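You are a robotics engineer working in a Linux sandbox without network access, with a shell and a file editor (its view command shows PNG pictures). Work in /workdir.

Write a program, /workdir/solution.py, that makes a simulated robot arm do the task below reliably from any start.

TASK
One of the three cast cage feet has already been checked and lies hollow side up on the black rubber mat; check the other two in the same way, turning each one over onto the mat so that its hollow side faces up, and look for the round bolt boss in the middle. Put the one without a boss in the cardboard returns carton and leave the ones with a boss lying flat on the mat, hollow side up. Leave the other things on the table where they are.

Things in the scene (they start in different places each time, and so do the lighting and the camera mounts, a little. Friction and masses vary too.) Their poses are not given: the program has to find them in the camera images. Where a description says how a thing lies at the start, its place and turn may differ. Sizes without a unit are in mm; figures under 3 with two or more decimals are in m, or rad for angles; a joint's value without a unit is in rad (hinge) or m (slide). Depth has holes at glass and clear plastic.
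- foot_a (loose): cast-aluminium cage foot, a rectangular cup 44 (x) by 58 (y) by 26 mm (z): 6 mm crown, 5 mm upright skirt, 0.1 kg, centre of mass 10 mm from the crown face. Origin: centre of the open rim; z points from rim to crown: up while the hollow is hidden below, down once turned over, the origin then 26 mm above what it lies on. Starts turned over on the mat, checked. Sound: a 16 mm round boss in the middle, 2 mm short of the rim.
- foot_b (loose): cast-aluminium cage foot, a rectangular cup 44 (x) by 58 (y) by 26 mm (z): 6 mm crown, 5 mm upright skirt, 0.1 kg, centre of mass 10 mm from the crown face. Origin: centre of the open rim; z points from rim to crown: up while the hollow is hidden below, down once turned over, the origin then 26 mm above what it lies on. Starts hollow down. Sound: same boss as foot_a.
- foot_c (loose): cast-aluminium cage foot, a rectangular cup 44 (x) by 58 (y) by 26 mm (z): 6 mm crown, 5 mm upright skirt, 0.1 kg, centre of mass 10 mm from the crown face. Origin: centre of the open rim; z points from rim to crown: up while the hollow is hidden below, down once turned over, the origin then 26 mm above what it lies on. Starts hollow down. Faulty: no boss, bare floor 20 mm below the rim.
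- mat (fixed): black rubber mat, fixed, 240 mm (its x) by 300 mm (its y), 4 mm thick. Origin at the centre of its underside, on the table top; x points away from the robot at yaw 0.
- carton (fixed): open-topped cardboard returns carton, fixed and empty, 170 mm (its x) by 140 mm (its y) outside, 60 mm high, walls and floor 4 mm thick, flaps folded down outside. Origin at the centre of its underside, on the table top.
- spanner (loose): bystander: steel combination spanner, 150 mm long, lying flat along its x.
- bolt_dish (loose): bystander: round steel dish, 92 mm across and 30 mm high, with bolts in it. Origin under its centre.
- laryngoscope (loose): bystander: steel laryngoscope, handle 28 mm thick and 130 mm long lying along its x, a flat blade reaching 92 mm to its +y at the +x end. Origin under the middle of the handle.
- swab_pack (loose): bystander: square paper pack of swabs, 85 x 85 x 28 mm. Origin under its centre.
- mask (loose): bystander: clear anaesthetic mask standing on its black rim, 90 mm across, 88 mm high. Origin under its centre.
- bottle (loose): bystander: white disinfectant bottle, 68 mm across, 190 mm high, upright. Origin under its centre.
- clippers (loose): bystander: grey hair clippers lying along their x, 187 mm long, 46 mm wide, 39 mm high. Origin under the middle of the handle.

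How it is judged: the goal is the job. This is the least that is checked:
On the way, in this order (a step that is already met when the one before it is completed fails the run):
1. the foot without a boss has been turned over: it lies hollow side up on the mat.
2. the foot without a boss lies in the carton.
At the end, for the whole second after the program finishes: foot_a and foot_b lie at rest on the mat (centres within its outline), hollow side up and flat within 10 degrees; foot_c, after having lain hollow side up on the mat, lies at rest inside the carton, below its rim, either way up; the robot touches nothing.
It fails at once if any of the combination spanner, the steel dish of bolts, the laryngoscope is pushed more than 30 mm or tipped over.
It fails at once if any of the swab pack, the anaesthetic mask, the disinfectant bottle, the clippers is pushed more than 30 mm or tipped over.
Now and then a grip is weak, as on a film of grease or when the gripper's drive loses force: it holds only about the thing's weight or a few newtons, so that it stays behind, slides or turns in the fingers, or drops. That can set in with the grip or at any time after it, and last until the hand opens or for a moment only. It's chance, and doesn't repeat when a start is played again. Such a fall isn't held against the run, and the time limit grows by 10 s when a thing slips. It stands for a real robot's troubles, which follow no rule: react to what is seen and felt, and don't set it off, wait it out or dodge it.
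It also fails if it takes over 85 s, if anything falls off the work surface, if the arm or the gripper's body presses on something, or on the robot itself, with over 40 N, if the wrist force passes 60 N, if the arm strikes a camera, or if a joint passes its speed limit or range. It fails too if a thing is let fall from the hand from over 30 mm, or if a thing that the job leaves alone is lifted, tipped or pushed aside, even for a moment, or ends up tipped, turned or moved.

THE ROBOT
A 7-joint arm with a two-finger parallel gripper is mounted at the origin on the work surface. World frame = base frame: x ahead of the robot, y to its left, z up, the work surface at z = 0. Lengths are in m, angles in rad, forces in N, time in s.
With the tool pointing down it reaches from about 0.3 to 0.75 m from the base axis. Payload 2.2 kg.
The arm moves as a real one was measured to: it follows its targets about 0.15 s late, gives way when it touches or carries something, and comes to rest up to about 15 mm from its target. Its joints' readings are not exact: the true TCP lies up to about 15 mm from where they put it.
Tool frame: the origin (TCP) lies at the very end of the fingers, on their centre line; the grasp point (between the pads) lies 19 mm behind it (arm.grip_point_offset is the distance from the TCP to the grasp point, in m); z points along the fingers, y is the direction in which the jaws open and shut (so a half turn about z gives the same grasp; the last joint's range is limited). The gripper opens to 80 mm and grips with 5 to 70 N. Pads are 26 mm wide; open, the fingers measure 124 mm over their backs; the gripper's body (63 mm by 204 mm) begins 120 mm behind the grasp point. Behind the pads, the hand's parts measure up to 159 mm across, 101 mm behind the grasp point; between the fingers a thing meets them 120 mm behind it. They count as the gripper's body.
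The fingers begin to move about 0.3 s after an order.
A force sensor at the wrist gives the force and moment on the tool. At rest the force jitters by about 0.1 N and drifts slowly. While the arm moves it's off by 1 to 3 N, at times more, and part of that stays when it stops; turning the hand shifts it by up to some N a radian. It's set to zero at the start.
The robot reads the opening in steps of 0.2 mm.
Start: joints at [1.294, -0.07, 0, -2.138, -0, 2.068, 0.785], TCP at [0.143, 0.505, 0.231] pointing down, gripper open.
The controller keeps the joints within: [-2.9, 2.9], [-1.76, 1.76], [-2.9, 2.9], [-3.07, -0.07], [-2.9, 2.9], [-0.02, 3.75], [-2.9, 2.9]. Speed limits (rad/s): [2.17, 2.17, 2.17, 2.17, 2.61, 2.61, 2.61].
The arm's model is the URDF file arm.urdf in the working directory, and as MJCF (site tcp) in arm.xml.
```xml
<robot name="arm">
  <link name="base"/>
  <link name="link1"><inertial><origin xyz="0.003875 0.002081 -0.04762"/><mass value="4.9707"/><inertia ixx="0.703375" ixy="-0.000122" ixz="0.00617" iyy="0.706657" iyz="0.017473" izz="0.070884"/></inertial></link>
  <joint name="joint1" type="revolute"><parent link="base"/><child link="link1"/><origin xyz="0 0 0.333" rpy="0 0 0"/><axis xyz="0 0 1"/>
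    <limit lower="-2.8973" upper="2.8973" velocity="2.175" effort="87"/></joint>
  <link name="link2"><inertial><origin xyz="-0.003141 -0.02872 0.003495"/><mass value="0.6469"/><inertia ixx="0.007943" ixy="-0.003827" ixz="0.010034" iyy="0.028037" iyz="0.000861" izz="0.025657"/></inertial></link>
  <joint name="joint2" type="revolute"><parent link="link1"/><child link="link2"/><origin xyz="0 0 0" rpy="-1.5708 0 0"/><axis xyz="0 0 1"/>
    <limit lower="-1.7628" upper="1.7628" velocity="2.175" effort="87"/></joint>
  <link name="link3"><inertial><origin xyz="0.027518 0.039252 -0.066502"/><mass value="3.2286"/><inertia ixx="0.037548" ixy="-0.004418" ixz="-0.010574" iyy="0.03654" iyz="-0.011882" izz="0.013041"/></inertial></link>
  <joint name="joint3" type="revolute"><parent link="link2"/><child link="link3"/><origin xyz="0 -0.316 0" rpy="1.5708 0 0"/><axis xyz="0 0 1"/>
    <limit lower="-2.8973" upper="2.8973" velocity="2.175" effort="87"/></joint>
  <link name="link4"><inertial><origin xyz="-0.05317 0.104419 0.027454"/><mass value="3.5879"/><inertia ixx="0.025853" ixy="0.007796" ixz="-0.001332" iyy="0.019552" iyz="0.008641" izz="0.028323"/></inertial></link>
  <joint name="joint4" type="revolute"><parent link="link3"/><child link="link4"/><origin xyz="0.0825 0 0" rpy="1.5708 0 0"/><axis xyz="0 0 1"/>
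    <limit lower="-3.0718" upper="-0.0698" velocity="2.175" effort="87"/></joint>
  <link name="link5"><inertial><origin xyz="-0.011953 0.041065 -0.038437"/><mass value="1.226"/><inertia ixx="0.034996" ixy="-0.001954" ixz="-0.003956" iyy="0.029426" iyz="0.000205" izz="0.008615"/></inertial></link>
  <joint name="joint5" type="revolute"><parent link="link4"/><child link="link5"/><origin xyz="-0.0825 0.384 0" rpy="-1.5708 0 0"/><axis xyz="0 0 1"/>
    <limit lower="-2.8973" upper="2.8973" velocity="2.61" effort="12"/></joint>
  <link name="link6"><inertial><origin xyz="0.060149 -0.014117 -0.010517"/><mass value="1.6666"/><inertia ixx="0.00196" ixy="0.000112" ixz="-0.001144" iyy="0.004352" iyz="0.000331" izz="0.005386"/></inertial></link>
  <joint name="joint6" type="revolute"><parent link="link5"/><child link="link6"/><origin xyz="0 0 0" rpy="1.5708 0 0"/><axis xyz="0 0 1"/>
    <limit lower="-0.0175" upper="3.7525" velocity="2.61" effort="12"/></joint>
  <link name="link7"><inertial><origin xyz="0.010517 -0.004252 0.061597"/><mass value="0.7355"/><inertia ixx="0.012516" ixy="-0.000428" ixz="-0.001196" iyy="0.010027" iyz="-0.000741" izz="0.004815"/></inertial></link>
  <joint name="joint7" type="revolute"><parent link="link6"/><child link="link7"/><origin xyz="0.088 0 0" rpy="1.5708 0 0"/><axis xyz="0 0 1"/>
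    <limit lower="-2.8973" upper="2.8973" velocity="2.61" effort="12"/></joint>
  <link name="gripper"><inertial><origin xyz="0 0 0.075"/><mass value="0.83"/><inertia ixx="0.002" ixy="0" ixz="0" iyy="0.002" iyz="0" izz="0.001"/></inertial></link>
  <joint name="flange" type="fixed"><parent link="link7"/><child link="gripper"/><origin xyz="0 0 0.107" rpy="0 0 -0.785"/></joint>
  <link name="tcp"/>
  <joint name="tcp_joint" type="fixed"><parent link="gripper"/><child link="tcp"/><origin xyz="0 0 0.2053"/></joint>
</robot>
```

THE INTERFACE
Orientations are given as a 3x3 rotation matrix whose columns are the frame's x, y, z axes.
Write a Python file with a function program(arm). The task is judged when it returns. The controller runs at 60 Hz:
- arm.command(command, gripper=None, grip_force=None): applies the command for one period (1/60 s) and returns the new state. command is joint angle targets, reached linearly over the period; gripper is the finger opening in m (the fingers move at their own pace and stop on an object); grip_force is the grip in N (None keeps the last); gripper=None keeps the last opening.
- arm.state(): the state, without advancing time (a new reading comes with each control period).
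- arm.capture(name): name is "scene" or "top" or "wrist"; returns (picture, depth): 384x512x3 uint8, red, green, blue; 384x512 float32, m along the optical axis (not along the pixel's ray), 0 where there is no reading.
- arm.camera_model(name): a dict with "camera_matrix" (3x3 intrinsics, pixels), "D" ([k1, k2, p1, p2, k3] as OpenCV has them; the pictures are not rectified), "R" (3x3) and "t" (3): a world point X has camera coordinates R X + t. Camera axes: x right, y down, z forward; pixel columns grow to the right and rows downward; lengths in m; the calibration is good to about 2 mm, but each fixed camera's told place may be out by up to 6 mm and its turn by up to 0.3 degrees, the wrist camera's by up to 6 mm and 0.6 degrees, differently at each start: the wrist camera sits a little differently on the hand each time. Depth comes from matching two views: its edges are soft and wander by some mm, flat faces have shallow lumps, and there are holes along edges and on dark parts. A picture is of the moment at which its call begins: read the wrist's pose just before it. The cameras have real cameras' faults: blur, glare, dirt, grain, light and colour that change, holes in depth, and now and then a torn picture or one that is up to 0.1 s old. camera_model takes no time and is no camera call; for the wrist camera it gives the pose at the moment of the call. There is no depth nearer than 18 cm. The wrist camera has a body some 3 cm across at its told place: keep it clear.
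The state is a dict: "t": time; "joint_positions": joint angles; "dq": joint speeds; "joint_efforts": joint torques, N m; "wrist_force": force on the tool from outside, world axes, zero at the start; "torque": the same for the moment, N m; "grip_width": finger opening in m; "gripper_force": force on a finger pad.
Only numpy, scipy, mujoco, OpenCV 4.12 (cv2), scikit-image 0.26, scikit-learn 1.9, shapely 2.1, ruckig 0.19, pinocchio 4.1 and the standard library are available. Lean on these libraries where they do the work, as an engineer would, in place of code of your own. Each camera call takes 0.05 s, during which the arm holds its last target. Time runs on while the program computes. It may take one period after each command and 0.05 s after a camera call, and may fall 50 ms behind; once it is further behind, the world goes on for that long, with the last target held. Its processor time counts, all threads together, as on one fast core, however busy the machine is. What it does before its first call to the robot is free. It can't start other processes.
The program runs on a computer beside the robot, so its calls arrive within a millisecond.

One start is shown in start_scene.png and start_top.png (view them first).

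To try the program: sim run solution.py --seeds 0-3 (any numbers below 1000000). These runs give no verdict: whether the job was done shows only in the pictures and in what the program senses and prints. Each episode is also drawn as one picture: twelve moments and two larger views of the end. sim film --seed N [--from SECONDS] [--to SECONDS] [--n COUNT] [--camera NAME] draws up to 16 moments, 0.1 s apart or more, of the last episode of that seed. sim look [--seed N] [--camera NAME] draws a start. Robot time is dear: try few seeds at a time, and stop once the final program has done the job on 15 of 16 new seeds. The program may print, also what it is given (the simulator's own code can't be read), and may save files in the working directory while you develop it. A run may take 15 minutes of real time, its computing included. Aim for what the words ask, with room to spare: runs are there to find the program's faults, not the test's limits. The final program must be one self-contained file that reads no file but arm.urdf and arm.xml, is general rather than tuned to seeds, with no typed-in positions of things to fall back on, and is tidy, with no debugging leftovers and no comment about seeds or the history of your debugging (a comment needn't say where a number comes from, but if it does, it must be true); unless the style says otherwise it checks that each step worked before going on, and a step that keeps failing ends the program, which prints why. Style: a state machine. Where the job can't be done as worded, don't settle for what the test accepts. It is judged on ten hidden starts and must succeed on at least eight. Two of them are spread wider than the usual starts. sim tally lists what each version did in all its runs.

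View /workdir/start_scene.png

View /workdir/start_top.png

```bash
cd /workdir; ls -la; cat arm.xml; sim --help; nproc; which python python3
```

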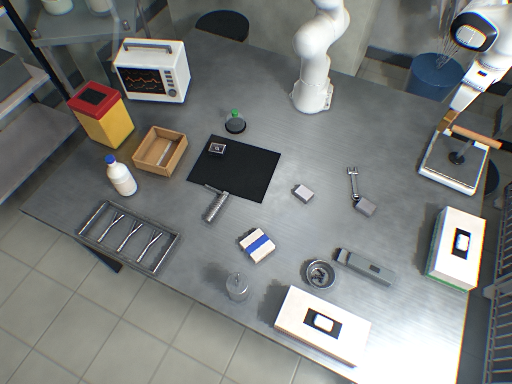

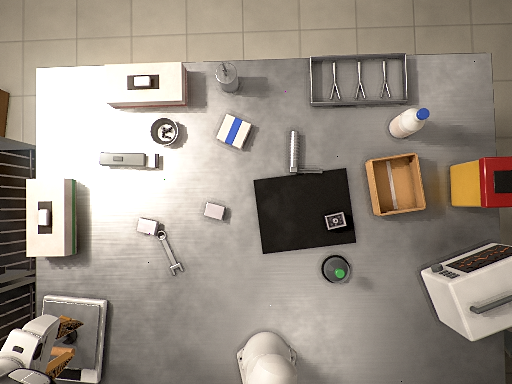

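```text
total 588
drwxr-xr-x  3 agent agent   4096 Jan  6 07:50 .
drwxr-xr-x 23 root  root    4096 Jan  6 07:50 ..
-rw-r--r--  1 agent agent   3568 Jan  1  1970 arm.urdf
-rw-r--r--  1 agent agent   2539 Jan  1  1970 arm.xml
drwxr-xr-x  2 agent agent   4096 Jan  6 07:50 pics
-rw-r--r--  1 agent agent 304471 Jan  1  1970 start_scene.png
-rw-r--r--  1 agent agent 274066 Jan  1  1970 start_top.png
<mujoco model="arm">
  <compiler angle="radian" eulerseq="XYZ"/>
  <worldbody>
    <body name="link1" pos="0 0 0.333" euler="0 0 0">
      <joint name="joint1" axis="0 0 1" range="-2.8973 2.8973" armature="0.178"/>
      <inertial pos="0.003875 0.002081 -0.04762" mass="4.9707" fullinertia="0.703375 0.706657 0.070884 -0.000122 0.00617 0.017473"/>
      <body name="link2" pos="0 0 0" euler="-1.5708 0 0">
        <joint name="joint2" axis="0 0 1" range="-1.7628 1.7628" armature="0.224"/>
        <inertial pos="-0.003141 -0.02872 0.003495" mass="0.6469" fullinertia="0.007943 0.028037 0.025657 -0.003827 0.010034 0.000861"/>
        <body name="link3" pos="0 -0.316 0" euler="1.5708 0 0">
          <joint name="joint3" axis="0 0 1" range="-2.8973 2.8973" armature="0.163"/>
          <inertial pos="0.027518 0.039252 -0.066502" mass="3.2286" fullinertia="0.037548 0.03654 0.013041 -0.004418 -0.010574 -0.011882"/>
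          <body name="link4" pos="0.0825 0 0" euler="1.5708 0 0">
            <joint name="joint4" axis="0 0 1" range="-3.0718 -0.0698" armature="0.0147"/>
            <inertial pos="-0.05317 0.104419 0.027454" mass="3.5879" fullinertia="0.025853 0.019552 0.028323 0.007796 -0.001332 0.008641"/>
            <body name="link5" pos="-0.0825 0.384 0" euler="-1.5708 0 0">
              <joint name="joint5" axis="0 0 1" range="-2.8973 2.8973" armature="0.0793"/>
              <inertial pos="-0.011953 0.041065 -0.038437" mass="1.226" fullinertia="0.034996 0.029426 0.008615 -0.001954 -0.003956 0.000205"/>
              <body name="link6" pos="0 0 0" euler="1.5708 0 0">
                <joint name="joint6" axis="0 0 1" range="-0.0175 3.7525" armature="0.0414"/>
                <inertial pos="0.060149 -0.014117 -0.010517" mass="1.6666" fullinertia="0.00196 0.004352 0.005386 0.000112 -0.001144 0.000331"/>
                <body name="link7" pos="0.088 0 0" euler="1.5708 0 0">
                  <joint name="joint7" axis="0 0 1" range="-2.8973 2.8973" armature="0.0268"/>
                  <inertial pos="0.010517 -0.004252 0.061597" mass="0.7355" fullinertia="0.012516 0.010027 0.004815 -0.000428 -0.001196 -0.000741"/>
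                  <body name="gripper" pos="0 0 0.107" euler="0 0 -0.785">
                    <inertial pos="0 0 0.075" mass="0.83" diaginertia="0.002 0.002 0.001"/>
                    <site name="tcp" pos="0 0 0.2053"/>
                  </body>
                </body>
              </body>
            </body>
          </body>
        </body>
      </body>
    </body>
  </worldbody>
</mujoco>usage: sim [-h] {run,look,film,tally} ...

positional arguments:
  {run,look,film,tally}

options:
  -h, --help            show this help message and exit
4
/bin/python
/bin/python3
```

```bash
cd /workdir; sim run --help; sim look --help; sim film --help; sim tally --help; for s in 1 2 3 4 5 6; do sim look --seed $s --camera top; done; sim look --seed 1 --camera wrist; ls pics; python -c "import matplotlib; print('mpl')"
```

```text
usage: sim run [-h] [--seeds SEEDS] [--film] program

positional arguments:
  program

options:
  -h, --help     show this help message and exit
  --seeds SEEDS
  --film
usage: sim look [-h] [--seed SEED] [--camera CAMERA]

options:
  -h, --help       show this help message and exit
  --seed SEED
  --camera CAMERA
usage: sim film [-h] [--seed SEED] [--from START] [--to STOP] [--n N]
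                [--camera CAMERA]

options:
  -h, --help       show this help message and exit
  --seed SEED
  --from START
  --to STOP
  --n N
  --camera CAMERA
usage: sim tally [-h] [program]

positional arguments:
  program

options:
  -h, --help  show this help message and exit
picture: /workdir/pics/look_1.png
picture: /workdir/pics/look_2.png
picture: /workdir/pics/look_3.png
picture: /workdir/pics/look_4.png
picture: /workdir/pics/look_5.png
picture: /workdir/pics/look_6.png
picture: /workdir/pics/look_7.png
look_1.png
look_2.png
look_3.png
look_4.png
look_5.png
look_6.png
look_7.png
Traceback (most recent call last):
  File "<string>", line 1, in <module>
    import matplotlib; print('mpl')
    ^^^^^^^^^^^^^^^^^
ModuleNotFoundError: No module named 'matplotlib'
```

```bash
cd /workdir; python -c "
import cv2,numpy as np
im=[cv2.imread(f'pics/look_{i}.png') for i in range(1,8)]
print([i.shape for i in im])
cv2.imwrite('m.png',np.vstack([np.hstack(im[:3]),np.hstack(im[3:6])]))"
```

View /workdir/m.png

View /workdir/pics/look_7.png

```text
[(384, 512, 3), (384, 512, 3), (384, 512, 3), (384, 512, 3), (384, 512, 3), (384, 512, 3), (384, 512, 3)]
```

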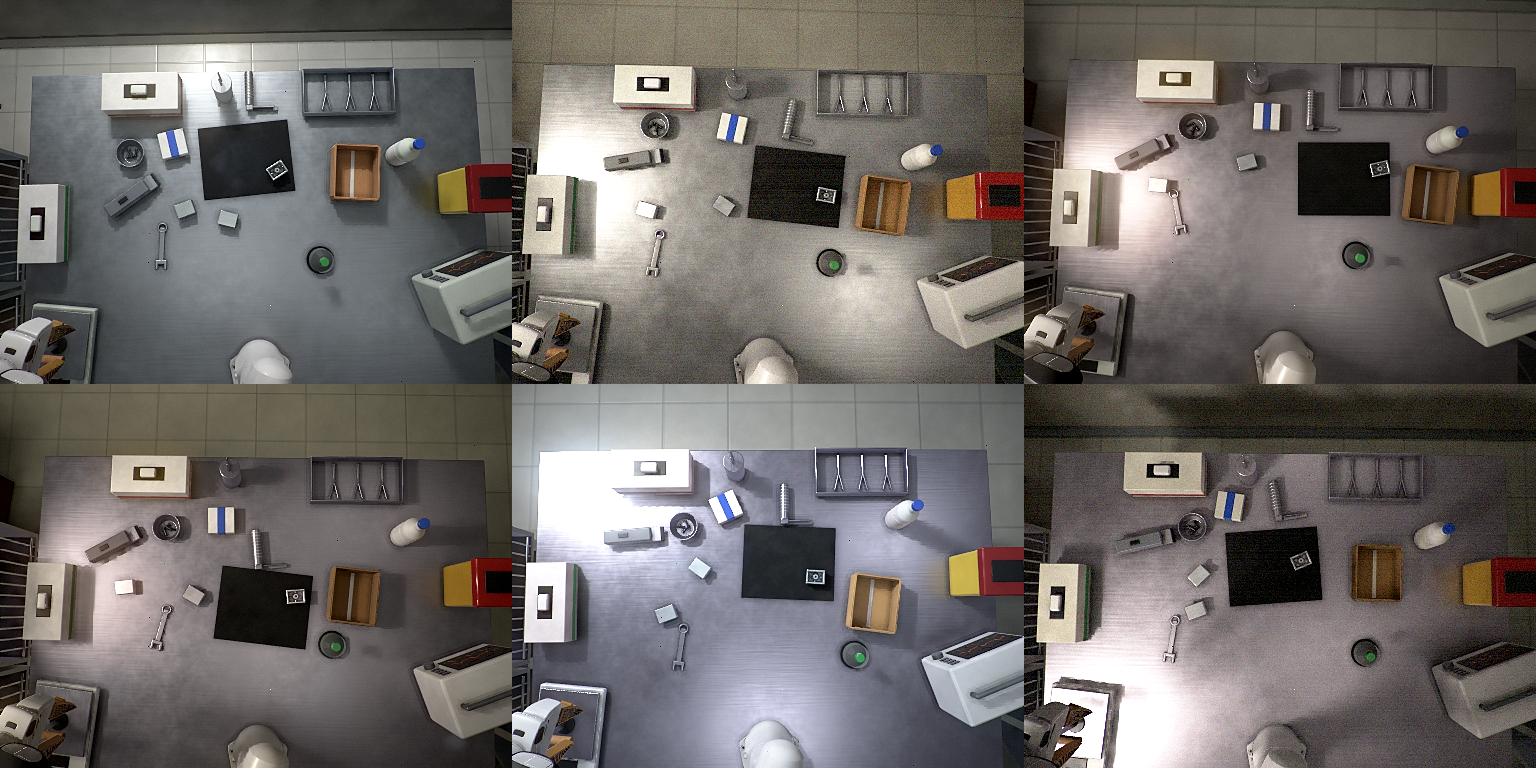

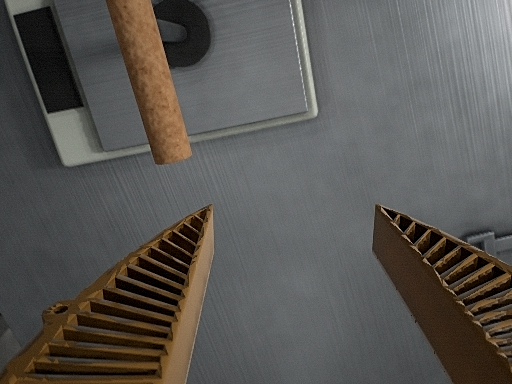

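```bash
cd /workdir; mkdir -p dev; cat > dev/probe.py <<'E'
import numpy as np, mujoco, pickle, time
from scipy.spatial.transform import Rotation as Rot
m=mujoco.MjModel.from_xml_path('arm.xml'); d=mujoco.MjData(m)
def fk(q):
    d.qpos[:]=q; mujoco.mj_kinematics(m,d); return d.site_xpos[0].copy(), d.site_xmat[0].reshape(3,3).copy()
def ik(p,R,q):
    q=q.copy();J=np.zeros((6,7))
    for i in range(200):
        a,B=fk(q); mujoco.mj_comPos(m,d); mujoco.mj_jacSite(m,d,J[:3],J[3:],0)
        e=np.r_[p-a,Rot.from_matrix(R@B.T).as_rotvec()]
        dq=J.T@np.linalg.solve(J@J.T+1e-3*np.eye(6),e); q+=dq*min(1,.2/(abs(dq).max()+1e-9))
    return q
def program(arm):
    log=[];shots=[]
    s=arm.state(); q=np.array(s['joint_positions']); cur=[q]
    def shot(tag,names):
        for n in names:
            s=arm.state(); c=arm.camera_model(n); im,dp=arm.capture(n); shots.append((tag,n,s,c,im,dp))
    def go(q1,T,g=None,hold=1.0):
        q0=cur[0]
        for k in range(int((T+hold)*60)):
            u=min(1,(k+1)/(T*60)); u=u**3*(10-15*u+6*u*u); c=q0+(q1-q0)*u
            log.append((c,arm.command(c,gripper=g)))
        cur[0]=q1
    shot('start',['top','top','top','scene','scene','wrist'])
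    p,R=fk(q); print(p,R); c=arm.camera_model('wrist')
    print('cam in tool',R.T@(-c['R'].T@c['t']-p), R.T@c['R'].T)
    for n in ['top','scene','wrist']:
        c=arm.camera_model(n); print(n,c,-c['R'].T@c['t'])
    D=np.diag([1.,-1,-1])
    def ori(yaw,t): return Rot.from_euler('z',yaw).as_matrix()@Rot.from_euler('y',t).as_matrix()@D
    for i,(p,yaw,t,g) in enumerate([([.42,.25,.15],0,0,.08),([.45,.2,.10],0,-.78,.06),([.45,.2,.10],0,.78,.03),([.5,-.15,.12],0,0,0.0),([.5,-.15,.12],0,-.78,0.08)]):
        go(ik(np.array(p),ori(yaw,t),cur[0]),2.0,g)
        print(cur[0].round(2), (fk(arm.state()['joint_positions'])[0]-p).round(4), arm.state()['wrist_force'])
        shot(f'p{i}',['wrist','wrist','scene','top'])
    pickle.dump((log,shots),open('dev/probe.pkl','wb'))
E
sim run dev/probe.py --seeds 0
```

```text
seed 0: ran (17.66 s, 0.06 s of it while the program computed)
  peaks (forces smoothed over 0.04 s; joint_speed as a share of its limit): {'wrist_N': 1.89, 'joint_speed': 0.83}
  printed:
    [0.14324251 0.50423808 0.23048991] [[ 2.73278609e-01  9.61934850e-01 -3.81327217e-04]
     [ 9.61933947e-01 -2.73278875e-01 -1.31826387e-03]
     [-1.37229263e-03 -6.55827733e-06 -9.99999058e-01]]
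    cam in tool [ 0.08122216 -0.02338355 -0.18595489] [[ 3.86325354e-04 -9.62154852e-01 -2.72503012e-01]
     [ 9.99999924e-01  3.59034280e-04  1.50012101e-04]
     [-4.64969483e-05 -2.72503049e-01  9.62154918e-01]]
    top {'camera_matrix': array([[370.96533333,   0.        , 257.036     ],
           [  0.        , 371.09866667, 191.57466667],
           [  0.        ,   0.        ,   1.        ]]), 'D': array([ 8.700e-03, -5.664e-02, -3.500e-04,  8.000e-05,  3.764e-02]), 'R': array([[-0.00735225, -0.99997076,  0.00210444],
           [-0.99708941,  0.00717133, -0.07590303],
           [ 0.07588572, -0.00265638, -0.99711298]]), 't': array([-0.00604784,  0.53799168,  1.15058109])} [ 0.44906866 -0.0068494   1.18810727]
    scene {'camera_matrix': array([[330.53333333,   0.        , 255.5       ],
           [  0.        , 330.53333333, 191.5       ],
           [  0.        ,   0.        ,   1.        ]]), 'D': array([-0.,  0.,  0.,  0.,  0.]), 'R': array([[-0.44866285,  0.89367356,  0.00701552],
           [ 0.76315925,  0.38720042, -0.51736234],
           [-0.46506946, -0.2267673 , -0.85573769]]), 't': array([ 0.22705987, -0.37659222,  1.48790341])} [1.0812516  0.2803071  1.07682744]
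    wrist {'camera_matrix': array([[393.6 ,   0.  , 255.58],
           [  0.  , 393.6 , 167.1 ],
           [  0.  ,   0.  ,   1.  ]]), 'D': array([ 0.16, -0.22,  0.  ,  0.  ,  0.  ]), 'R': array([[ 9.62040370e-01, -2.72907173e-01,  3.94084763e-05],
           [-2.62487059e-01, -9.25268300e-01,  2.73823148e-01],
           [-7.46918381e-02, -2.63439267e-01, -9.61780059e-01]]), 't': array([0.02313955, 0.46852476, 0.56626996])} [0.14301625 0.5890038  0.41633332]
    [ 0.88 -0.08 -0.34 -2.37 -0.04  2.29  1.35] [-0.0044  0.0002 -0.0016] [ 2.44419827 -2.50586516 -0.35811315]
    [ 0.43 -0.12  0.05 -2.72 -2.06  2.77  3.23] [ 0.002  -0.0019 -0.0075] [ 1.65653514 -1.44435818  1.7924351 ]
    [ 0.42  0.71 -0.18 -1.44  0.29  1.37  0.97] [ 0.0013 -0.0024 -0.0033] [ 1.07439102 -2.79768817 -1.84990831]
    [ 0.21  0.07 -0.5  -2.28  0.05  2.35  0.46] [-0.0003  0.0021 -0.0038] [ 2.44104349 -2.2790631  -0.07907067]
    [ 1.15 -0.53 -1.55 -2.9   0.28  3.62 -0.11] [-0.0041 -0.0006 -0.004 ] [ 1.83237827 -2.63490607  2.18743353]
seed 0 drawn, picture: /workdir/pics/film_1_0.png
1 run
```

```bash
cd /workdir; cat > dev/v.py <<'E'
import pickle,cv2,numpy as np
log,shots=pickle.load(open('dev/probe.pkl','rb'))
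def hm(c,dp):
    v,u=np.mgrid[:384,:512]; n=cv2.undistortPoints(np.c_[u.ravel(),v.ravel()].astype(np.float64)[:,None],c['camera_matrix'],c['D'])[:,0]
    P=(np.c_[n,np.ones(len(n))]*dp.reshape(-1,1)-c['t'])@c['R']; return P.reshape(384,512,3)
def col(c,dp,lo=-.015,hi=.06):
    z=hm(c,dp)[...,2]; o=cv2.applyColorMap(np.clip((z-lo)/(hi-lo)*255,0,255).astype(np.uint8),cv2.COLORMAP_TURBO); o[dp==0]=0; return o
if __name__=='__main__':
    t=shots[0]; s=shots[3]
    cv2.imwrite('m.png',np.vstack([np.hstack([x[4][...,::-1],col(x[3],x[5])]) for x in (t,s)]))
    rows=[]
    for i in range(5):
        w=shots[6+4*i]; s=shots[8+4*i]; print(w[2]['grip_width'])
        rows.append(np.hstack([w[4][...,::-1],col(w[3],w[5]),s[4][...,::-1]]))
    cv2.imwrite('m2.png',np.vstack(rows))
E
python dev/v.py
```

View /workdir/m.png

View /workdir/m2.png

View /workdir/pics/film_1_0.png

```text
0.080028
0.060021000000000005
0.029925
0.000513
0.080028
```

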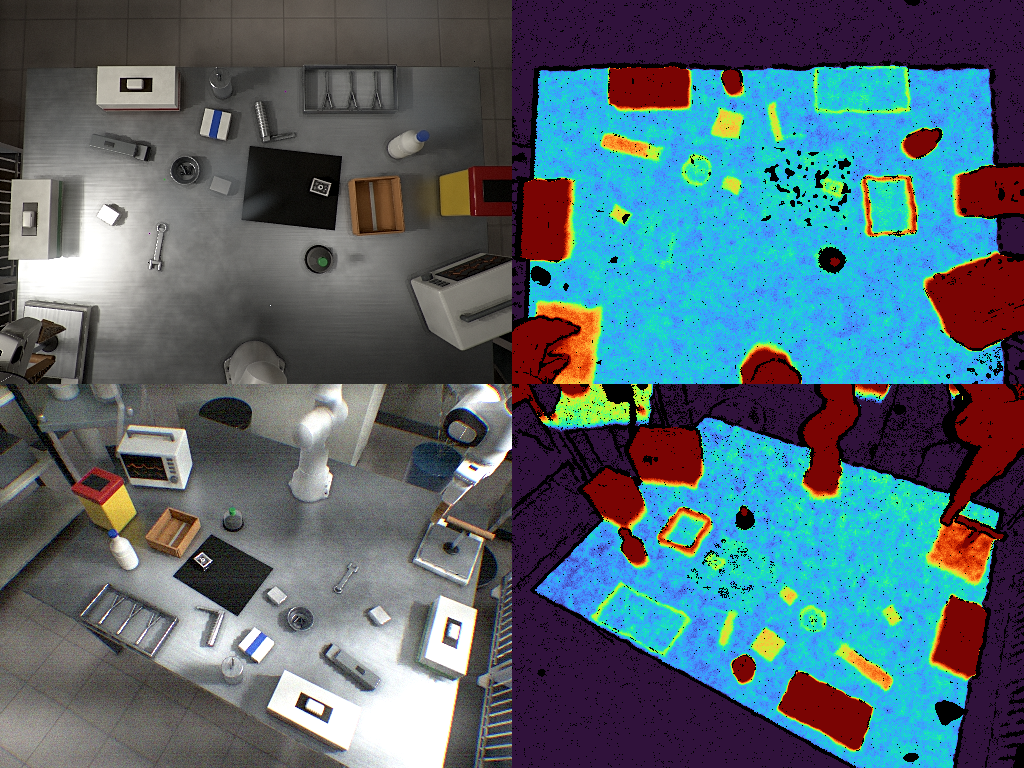

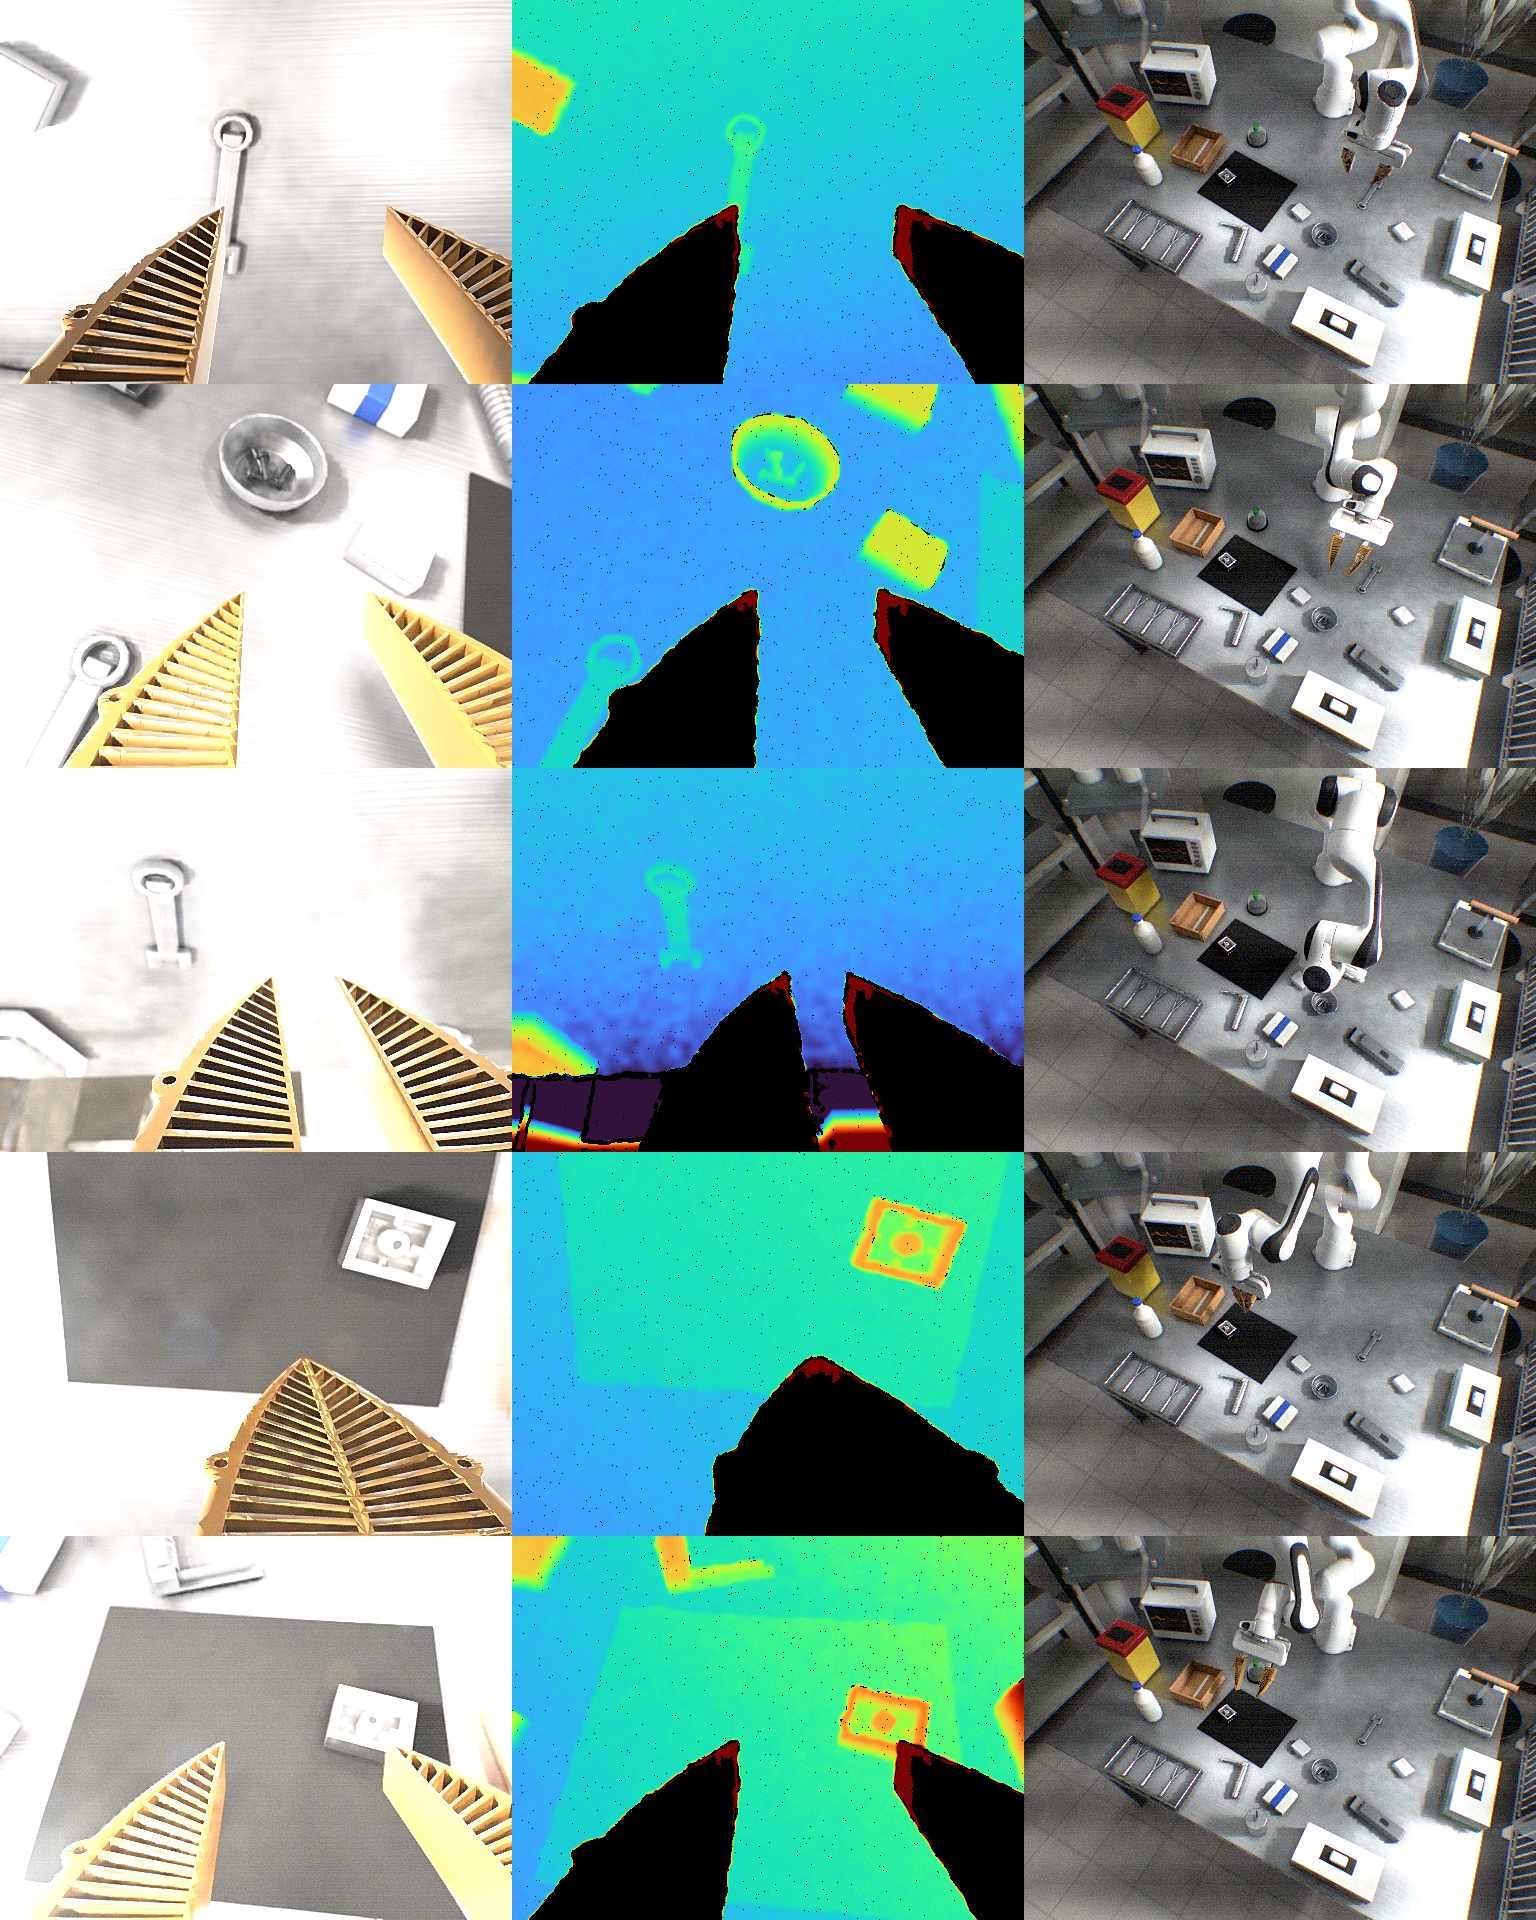

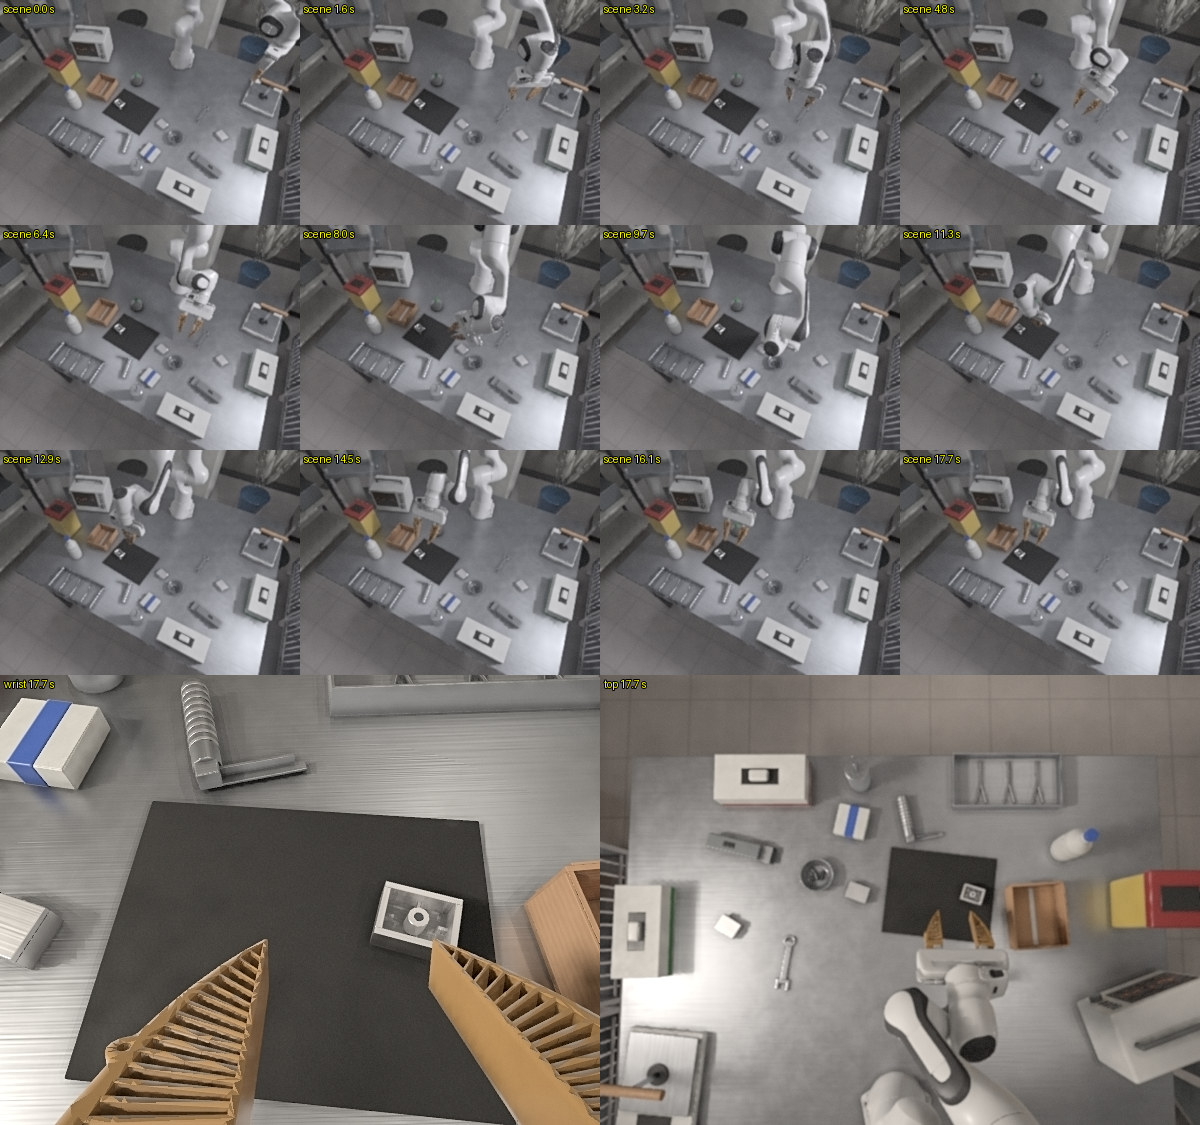

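```bash
cd /workdir; cat > dev/a.py <<'E'
import sys; sys.path.insert(0,'dev')
from v import *; from probe import fk
np.set_printoptions(precision=4,suppress=True,linewidth=160)
for tag,n,s,c,im,dp in shots:
    P=hm(c,dp); ok=(dp>0)&(abs(P[...,2])<.025)&(dp<(0.6 if n=='wrist' else 2))
    X=P[ok][::7]; w=np.ones(len(X),bool); c0=np.median(X,0)
    for th in (.01,.005,.003,.002,.002) if n=='wrist' else (.01,.006,.006):
        A=np.c_[X[:,:2]-c0[:2],np.ones(len(X))]; k=np.linalg.lstsq(A[w],X[w,2],rcond=None)[0]; r=X[:,2]-A@k; w=abs(r)<th
    print(tag,n,'slope deg',np.degrees(k[:2]),'z',k[2].round(4),'at',c0[:2],'rms',r[w].std().round(4),w.mean().round(2))
    if n=='wrist':
        p,R=fk(s['joint_positions']); T=(P-p)@R; f=(dp>0)&(dp<.22)&(T[...,2]<.01)
        for sg in(1,-1):
            F=T[f&(T[...,1]*sg>0)]
            if len(F): print('    finger',len(F),np.percentile(F,[2,50,98],axis=0).T.ravel()*1000, s['grip_width'])
        print('    cam',R.T@(-c['R'].T@c['t']-p))
C=np.array([l[0] for l in log]);Q=np.array([l[1]['joint_positions'] for l in log]);F=np.array([l[1]['wrist_force'] for l in log])
for k in range(0,180,8): print(k,(C[k]-Q[k]),F[k], log[k][1]['grip_width'])
for k in range(179,900,180): print((C[k]-Q[k]))
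print([round(l[1]['grip_width'],4) for l in log[720:800:3]])
print(log[700][1])
print((shots[0][5]-shots[1][5])[100:300,100:400].std(), np.corrcoef([hm(shots[i][3],shots[i][5])[250:320,170:290,2].ravel() for i in range(3)]))
E
python dev/a.py
```

```text
start top slope deg [0.0247 0.0454] z 0.0041 at [ 0.4326 -0.0127] rms 0.0028 0.89
start top slope deg [0.0229 0.0617] z 0.0041 at [ 0.4335 -0.0165] rms 0.0028 0.89
start top slope deg [0.0202 0.0471] z 0.0042 at [ 0.4327 -0.027 ] rms 0.0028 0.88
start scene slope deg [-0.2024  0.167 ] z 0.004 at [0.5276 0.0782] rms 0.0029 0.82
start scene slope deg [-0.2387  0.1579] z 0.0041 at [0.5315 0.0812] rms 0.0029 0.83
start wrist slope deg [0.93   0.8942] z 0.006 at [0.1575 0.4464] rms 0.0008 0.96
    finger 1050 [-36.314   -0.3976   9.396   40.2353  41.4237  72.3393 -23.8959 -14.7612   4.1307] 0.080541
    finger 417 [-51.3535   6.1778   9.4197 -79.788  -42.6327 -38.5354 -27.0904 -14.4325   6.022 ] 0.080541
    cam [ 0.0812 -0.0234 -0.186 ]
p0 wrist slope deg [1.4446 0.2971] z 0.0061 at [0.4071 0.262 ] rms 0.0007 0.96
    finger 1085 [-36.253   -1.0761   9.4912  40.135   41.3128  74.037  -24.7755 -14.0032   5.9429] 0.080028
    finger 441 [ -48.4792    4.6789    9.5584 -115.5954  -42.3668  -38.2637  -25.4333  -13.5928    6.4183] 0.080028
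    cam [ 0.0812 -0.0234 -0.186 ]
p0 wrist slope deg [1.4332 0.2919] z 0.0061 at [0.407  0.2619] rms 0.0007 0.96
    finger 1031 [-34.3848  -1.0815   9.4363  40.1705  41.3884  62.0923 -24.0933 -14.117    5.9124] 0.080028
    finger 446 [-45.3551   5.672    9.4916 -79.5398 -42.2213 -38.4433 -27.4888 -13.1641   5.6673] 0.080028
    cam [ 0.0812 -0.0234 -0.186 ]
p0 scene slope deg [-0.2156  0.1578] z 0.0038 at [0.5667 0.0422] rms 0.0029 0.81
p0 top slope deg [0.0002 0.0545] z 0.0041 at [ 0.5    -0.1048] rms 0.0028 0.88
p1 wrist slope deg [-0.1576 -0.4646] z 0.0012 at [0.529  0.2306] rms 0.0007 0.82
    finger 920 [-31.9888   0.9998   9.2603  30.3931  31.8445  69.7438 -24.0682 -14.2261   5.6558] 0.060021000000000005
    finger 1370 [ -91.5522  -84.8866    9.3846 -163.1813 -135.3729  -29.3042  -24.0674   -8.0067    2.7946] 0.060021000000000005
    cam [ 0.0812 -0.0234 -0.186 ]
p1 wrist slope deg [-0.1518 -0.4553] z 0.0012 at [0.529  0.2305] rms 0.0007 0.83
    finger 917 [-27.2536   1.5692   9.7524  30.1741  31.5576  60.5685 -24.3836 -13.975    6.3719] 0.060021000000000005
    finger 1361 [ -91.7429  -84.8365    9.4184 -162.9899 -135.4634  -29.4553  -23.1419   -7.8693    2.387 ] 0.060021000000000005
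    cam [ 0.0812 -0.0234 -0.186 ]
p1 scene slope deg [-0.2396  0.1678] z 0.0038 at [0.5596 0.0429] rms 0.0029 0.82
p1 top slope deg [0.0102 0.0527] z 0.0041 at [ 0.4868 -0.0889] rms 0.0028 0.88
p2 wrist slope deg [1.3212 0.1546] z 0.002 at [0.4059 0.2282] rms 0.0007 0.95
    finger 721 [-44.1262   0.9547   9.0658  15.0911  17.7839  60.1786 -25.0898 -14.8779   6.6351] 0.029925
    finger 252 [-44.0524   7.2392   9.1135 -38.2402 -17.7192  -5.8527 -21.044  -12.2539   7.4306] 0.029925
    cam [ 0.0812 -0.0234 -0.186 ]
p2 wrist slope deg [1.3225 0.1573] z 0.002 at [0.406  0.2281] rms 0.0007 0.95
    finger 711 [-37.0813   2.4769   9.3845  14.9717  17.4727  48.0151 -23.858  -15.0133   5.9342] 0.029925
    finger 248 [-29.6158   7.3138   8.9302 -34.0651 -18.2421 -10.2641 -19.5966 -12.5341   4.8843] 0.029925
    cam [ 0.0812 -0.0234 -0.186 ]
p2 scene slope deg [-0.2399  0.1691] z 0.0038 at [0.5731 0.0269] rms 0.0029 0.81
p2 top slope deg [0.017  0.0538] z 0.0042 at [ 0.4714 -0.1658] rms 0.0028 0.87
p3 wrist slope deg [ 1.6819 -0.9051] z 0.0083 at [ 0.5027 -0.0818] rms 0.001 0.76
    finger 362 [-16.3451   7.9422   9.6912   0.2289   6.4489  49.6178 -20.0299 -13.7248   6.1534] 0.000513
    finger 252 [-61.8733   7.9792   9.7992 -50.9125  -4.3421  -0.2438 -24.7151 -13.0931   1.9169] 0.000513
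    cam [ 0.0812 -0.0234 -0.186 ]
p3 wrist slope deg [ 1.6837 -0.8866] z 0.0083 at [ 0.5027 -0.0821] rms 0.001 0.75
    finger 346 [-39.1586   7.9639   9.5677   0.3907   6.2802  73.2178 -20.6271 -12.8944   6.0518] 0.000513
    finger 249 [-62.1395   7.4691   9.4741 -50.726   -4.3419  -0.2038 -21.0304 -11.985    6.1698] 0.000513
    cam [ 0.0812 -0.0234 -0.186 ]
p3 scene slope deg [-0.2512  0.1393] z 0.0041 at [0.5676 0.1406] rms 0.0029 0.81
p3 top slope deg [0.0118 0.048 ] z 0.0042 at [0.4723 0.0746] rms 0.0028 0.88
p4 wrist slope deg [ 0.2813 -1.5525] z 0.0113 at [ 0.5924 -0.1328] rms 0.001 0.71
    finger 1102 [-37.4346  -1.3349   9.4616  40.0528  41.3555  73.07   -24.3479 -14.0205   5.5139] 0.080028
    finger 506 [ -66.978     5.1926    9.7029 -122.5624  -42.3116  -38.2072  -25.3956  -13.3696    7.1094] 0.080028
    cam [ 0.0812 -0.0234 -0.186 ]
p4 wrist slope deg [ 0.2807 -1.5384] z 0.0114 at [ 0.5923 -0.1324] rms 0.001 0.71
    finger 1078 [-44.9223  -0.7541   9.3581  40.1549  41.3966  76.1547 -24.5411 -14.5373   5.8403] 0.080028
    finger 459 [-55.5828   5.9641   9.7648 -78.1076 -42.0468 -38.2667 -26.5048 -13.2071   6.3403] 0.080028
    cam [ 0.0812 -0.0234 -0.186 ]
p4 scene slope deg [-0.2592  0.1469] z 0.0041 at [0.5633 0.1355] rms 0.0029 0.82
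p4 top slope deg [0.0158 0.0432] z 0.0042 at [0.4884 0.0648] rms 0.0028 0.88
0 [-0. -0.  0.  0. -0. -0.  0.] [-0.0552 -0.0974  0.0245] 0.080541
8 [-0.0016 -0.     -0.0013 -0.0006 -0.0001  0.0008  0.0021] [ 0.1187 -0.0954  0.2074] 0.080541
16 [-0.009  -0.0002 -0.0073 -0.004  -0.0008  0.0051  0.0128] [-1.1434  0.2941 -0.4154] 0.080541
24 [-0.0203 -0.0006 -0.0154 -0.0109 -0.0023  0.0145  0.0357] [-1.6195  0.0572 -0.0828] 0.080028
32 [-0.031  -0.0013 -0.0227 -0.02   -0.0047  0.0296  0.0632] [-0.451  -0.6284  0.2792] 0.080028
40 [-0.0405 -0.0022 -0.0291 -0.0298 -0.0079  0.0476  0.0904] [-1.3539 -0.3912 -1.1369] 0.080028
48 [-0.0479 -0.0034 -0.034  -0.037  -0.0118  0.057   0.1145] [-0.7795  1.2709  0.1023] 0.080028
56 [-0.0521 -0.0056 -0.0366 -0.0419 -0.0159  0.0617  0.1334] [0.3683 0.3611 0.1105] 0.080028
64 [-0.0526 -0.0078 -0.0367 -0.0446 -0.0178  0.0638  0.1443] [2.5274 1.9357 0.1913] 0.080028
72 [-0.0495 -0.0092 -0.0344 -0.0446 -0.0185  0.0636  0.146 ] [ 2.9893  0.7408 -0.5771] 0.080028
80 [-0.0431 -0.0102 -0.0298 -0.042  -0.019   0.0608  0.139 ] [ 2.8433 -0.4131  1.2523] 0.080028
88 [-0.0341 -0.0111 -0.0235 -0.0373 -0.0196  0.0556  0.1241] [ 0.5455 -1.2818 -0.9447] 0.080028
96 [-0.0234 -0.0117 -0.0162 -0.0312 -0.0202  0.0489  0.1032] [ 3.8387 -2.6966  0.2183] 0.080028
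104 [-0.0127 -0.012  -0.009  -0.0247 -0.0208  0.0415  0.079 ] [ 3.983  -2.783  -0.1665] 0.080028
112 [-0.0038 -0.0122 -0.0032 -0.0191 -0.0213  0.0349  0.0553] [ 1.8582 -2.7877 -0.6733] 0.080028
120 [ 0.0009 -0.0122 -0.0004 -0.0157 -0.0214  0.0305  0.0368] [ 2.2681 -2.3314  0.2256] 0.080028
128 [ 0.0011 -0.0122 -0.0004 -0.0151 -0.0214  0.0293  0.0272] [ 2.0854 -2.1535 -0.4161] 0.080028
136 [ 0.0011 -0.0122 -0.0004 -0.0151 -0.0214  0.029   0.0242] [ 2.4674 -2.543  -0.2737] 0.080028
144 [ 0.0011 -0.0122 -0.0004 -0.0151 -0.0214  0.0289  0.0233] [ 2.4146 -2.3562 -0.4053] 0.080028
152 [ 0.0011 -0.0122 -0.0004 -0.0151 -0.0214  0.0289  0.0231] [ 2.2257 -2.6233 -0.32  ] 0.080028
160 [ 0.0011 -0.0122 -0.0004 -0.0151 -0.0214  0.0289  0.023 ] [ 2.3588 -2.4355 -0.2931] 0.080028
168 [ 0.0011 -0.0122 -0.0004 -0.0151 -0.0214  0.0289  0.023 ] [ 2.5115 -2.5822 -0.4225] 0.080028
176 [ 0.0011 -0.0122 -0.0004 -0.0151 -0.0214  0.0289  0.023 ] [ 2.4744 -2.5681 -0.2611] 0.080028
[ 0.0011 -0.0122 -0.0004 -0.0151 -0.0214  0.0289  0.023 ]
[-0.0219 -0.0279  0.015  -0.0099 -0.0255  0.022   0.3474]
[ 0.0133  0.023  -0.0224  0.0348  0.0212 -0.04   -0.0221]
[ 0.     -0.0241 -0.0011 -0.0231 -0.0187  0.0273 -0.0089]
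[ 0.022  -0.0483 -0.0183  0.0008  0.0239  0.0375 -0.0409]
[0.0005, 0.0005, 0.0005, 0.0005, 0.0005, 0.0005, 0.0009, 0.0038, 0.0082, 0.0128, 0.0178, 0.0227, 0.0277, 0.0328, 0.0378, 0.0428, 0.0477, 0.0528, 0.0578, 0.0628, 0.0677, 0.0728, 0.0773, 0.079, 0.0797, 0.0799, 0.08]
{'t': 12.5833, 'joint_positions': array([ 0.2098,  0.0974, -0.5022, -2.2613,  0.0682,  2.3207,  0.4669]), 'dq': array([ 0.0012, -0.0023,  0.0017,  0.0001,  0.0004, -0.002 ,  0.0008]), 'joint_efforts': array([ -0.249 , -30.0627,  -1.673 ,  20.4504,  -0.4376,   3.2824,  -0.3729]), 'wrist_force': array([ 2.4371, -2.3739, -0.1743]), 'torque': array([-0.085 , -0.0962, -0.0262]), 'gripper_force': 0.0, 'grip_width': 0.000513}
0.25094584 [[ 1.     -0.0032  0.0295]
 [-0.0032  1.     -0.0043]
 [ 0.0295 -0.0043  1.    ]]
```

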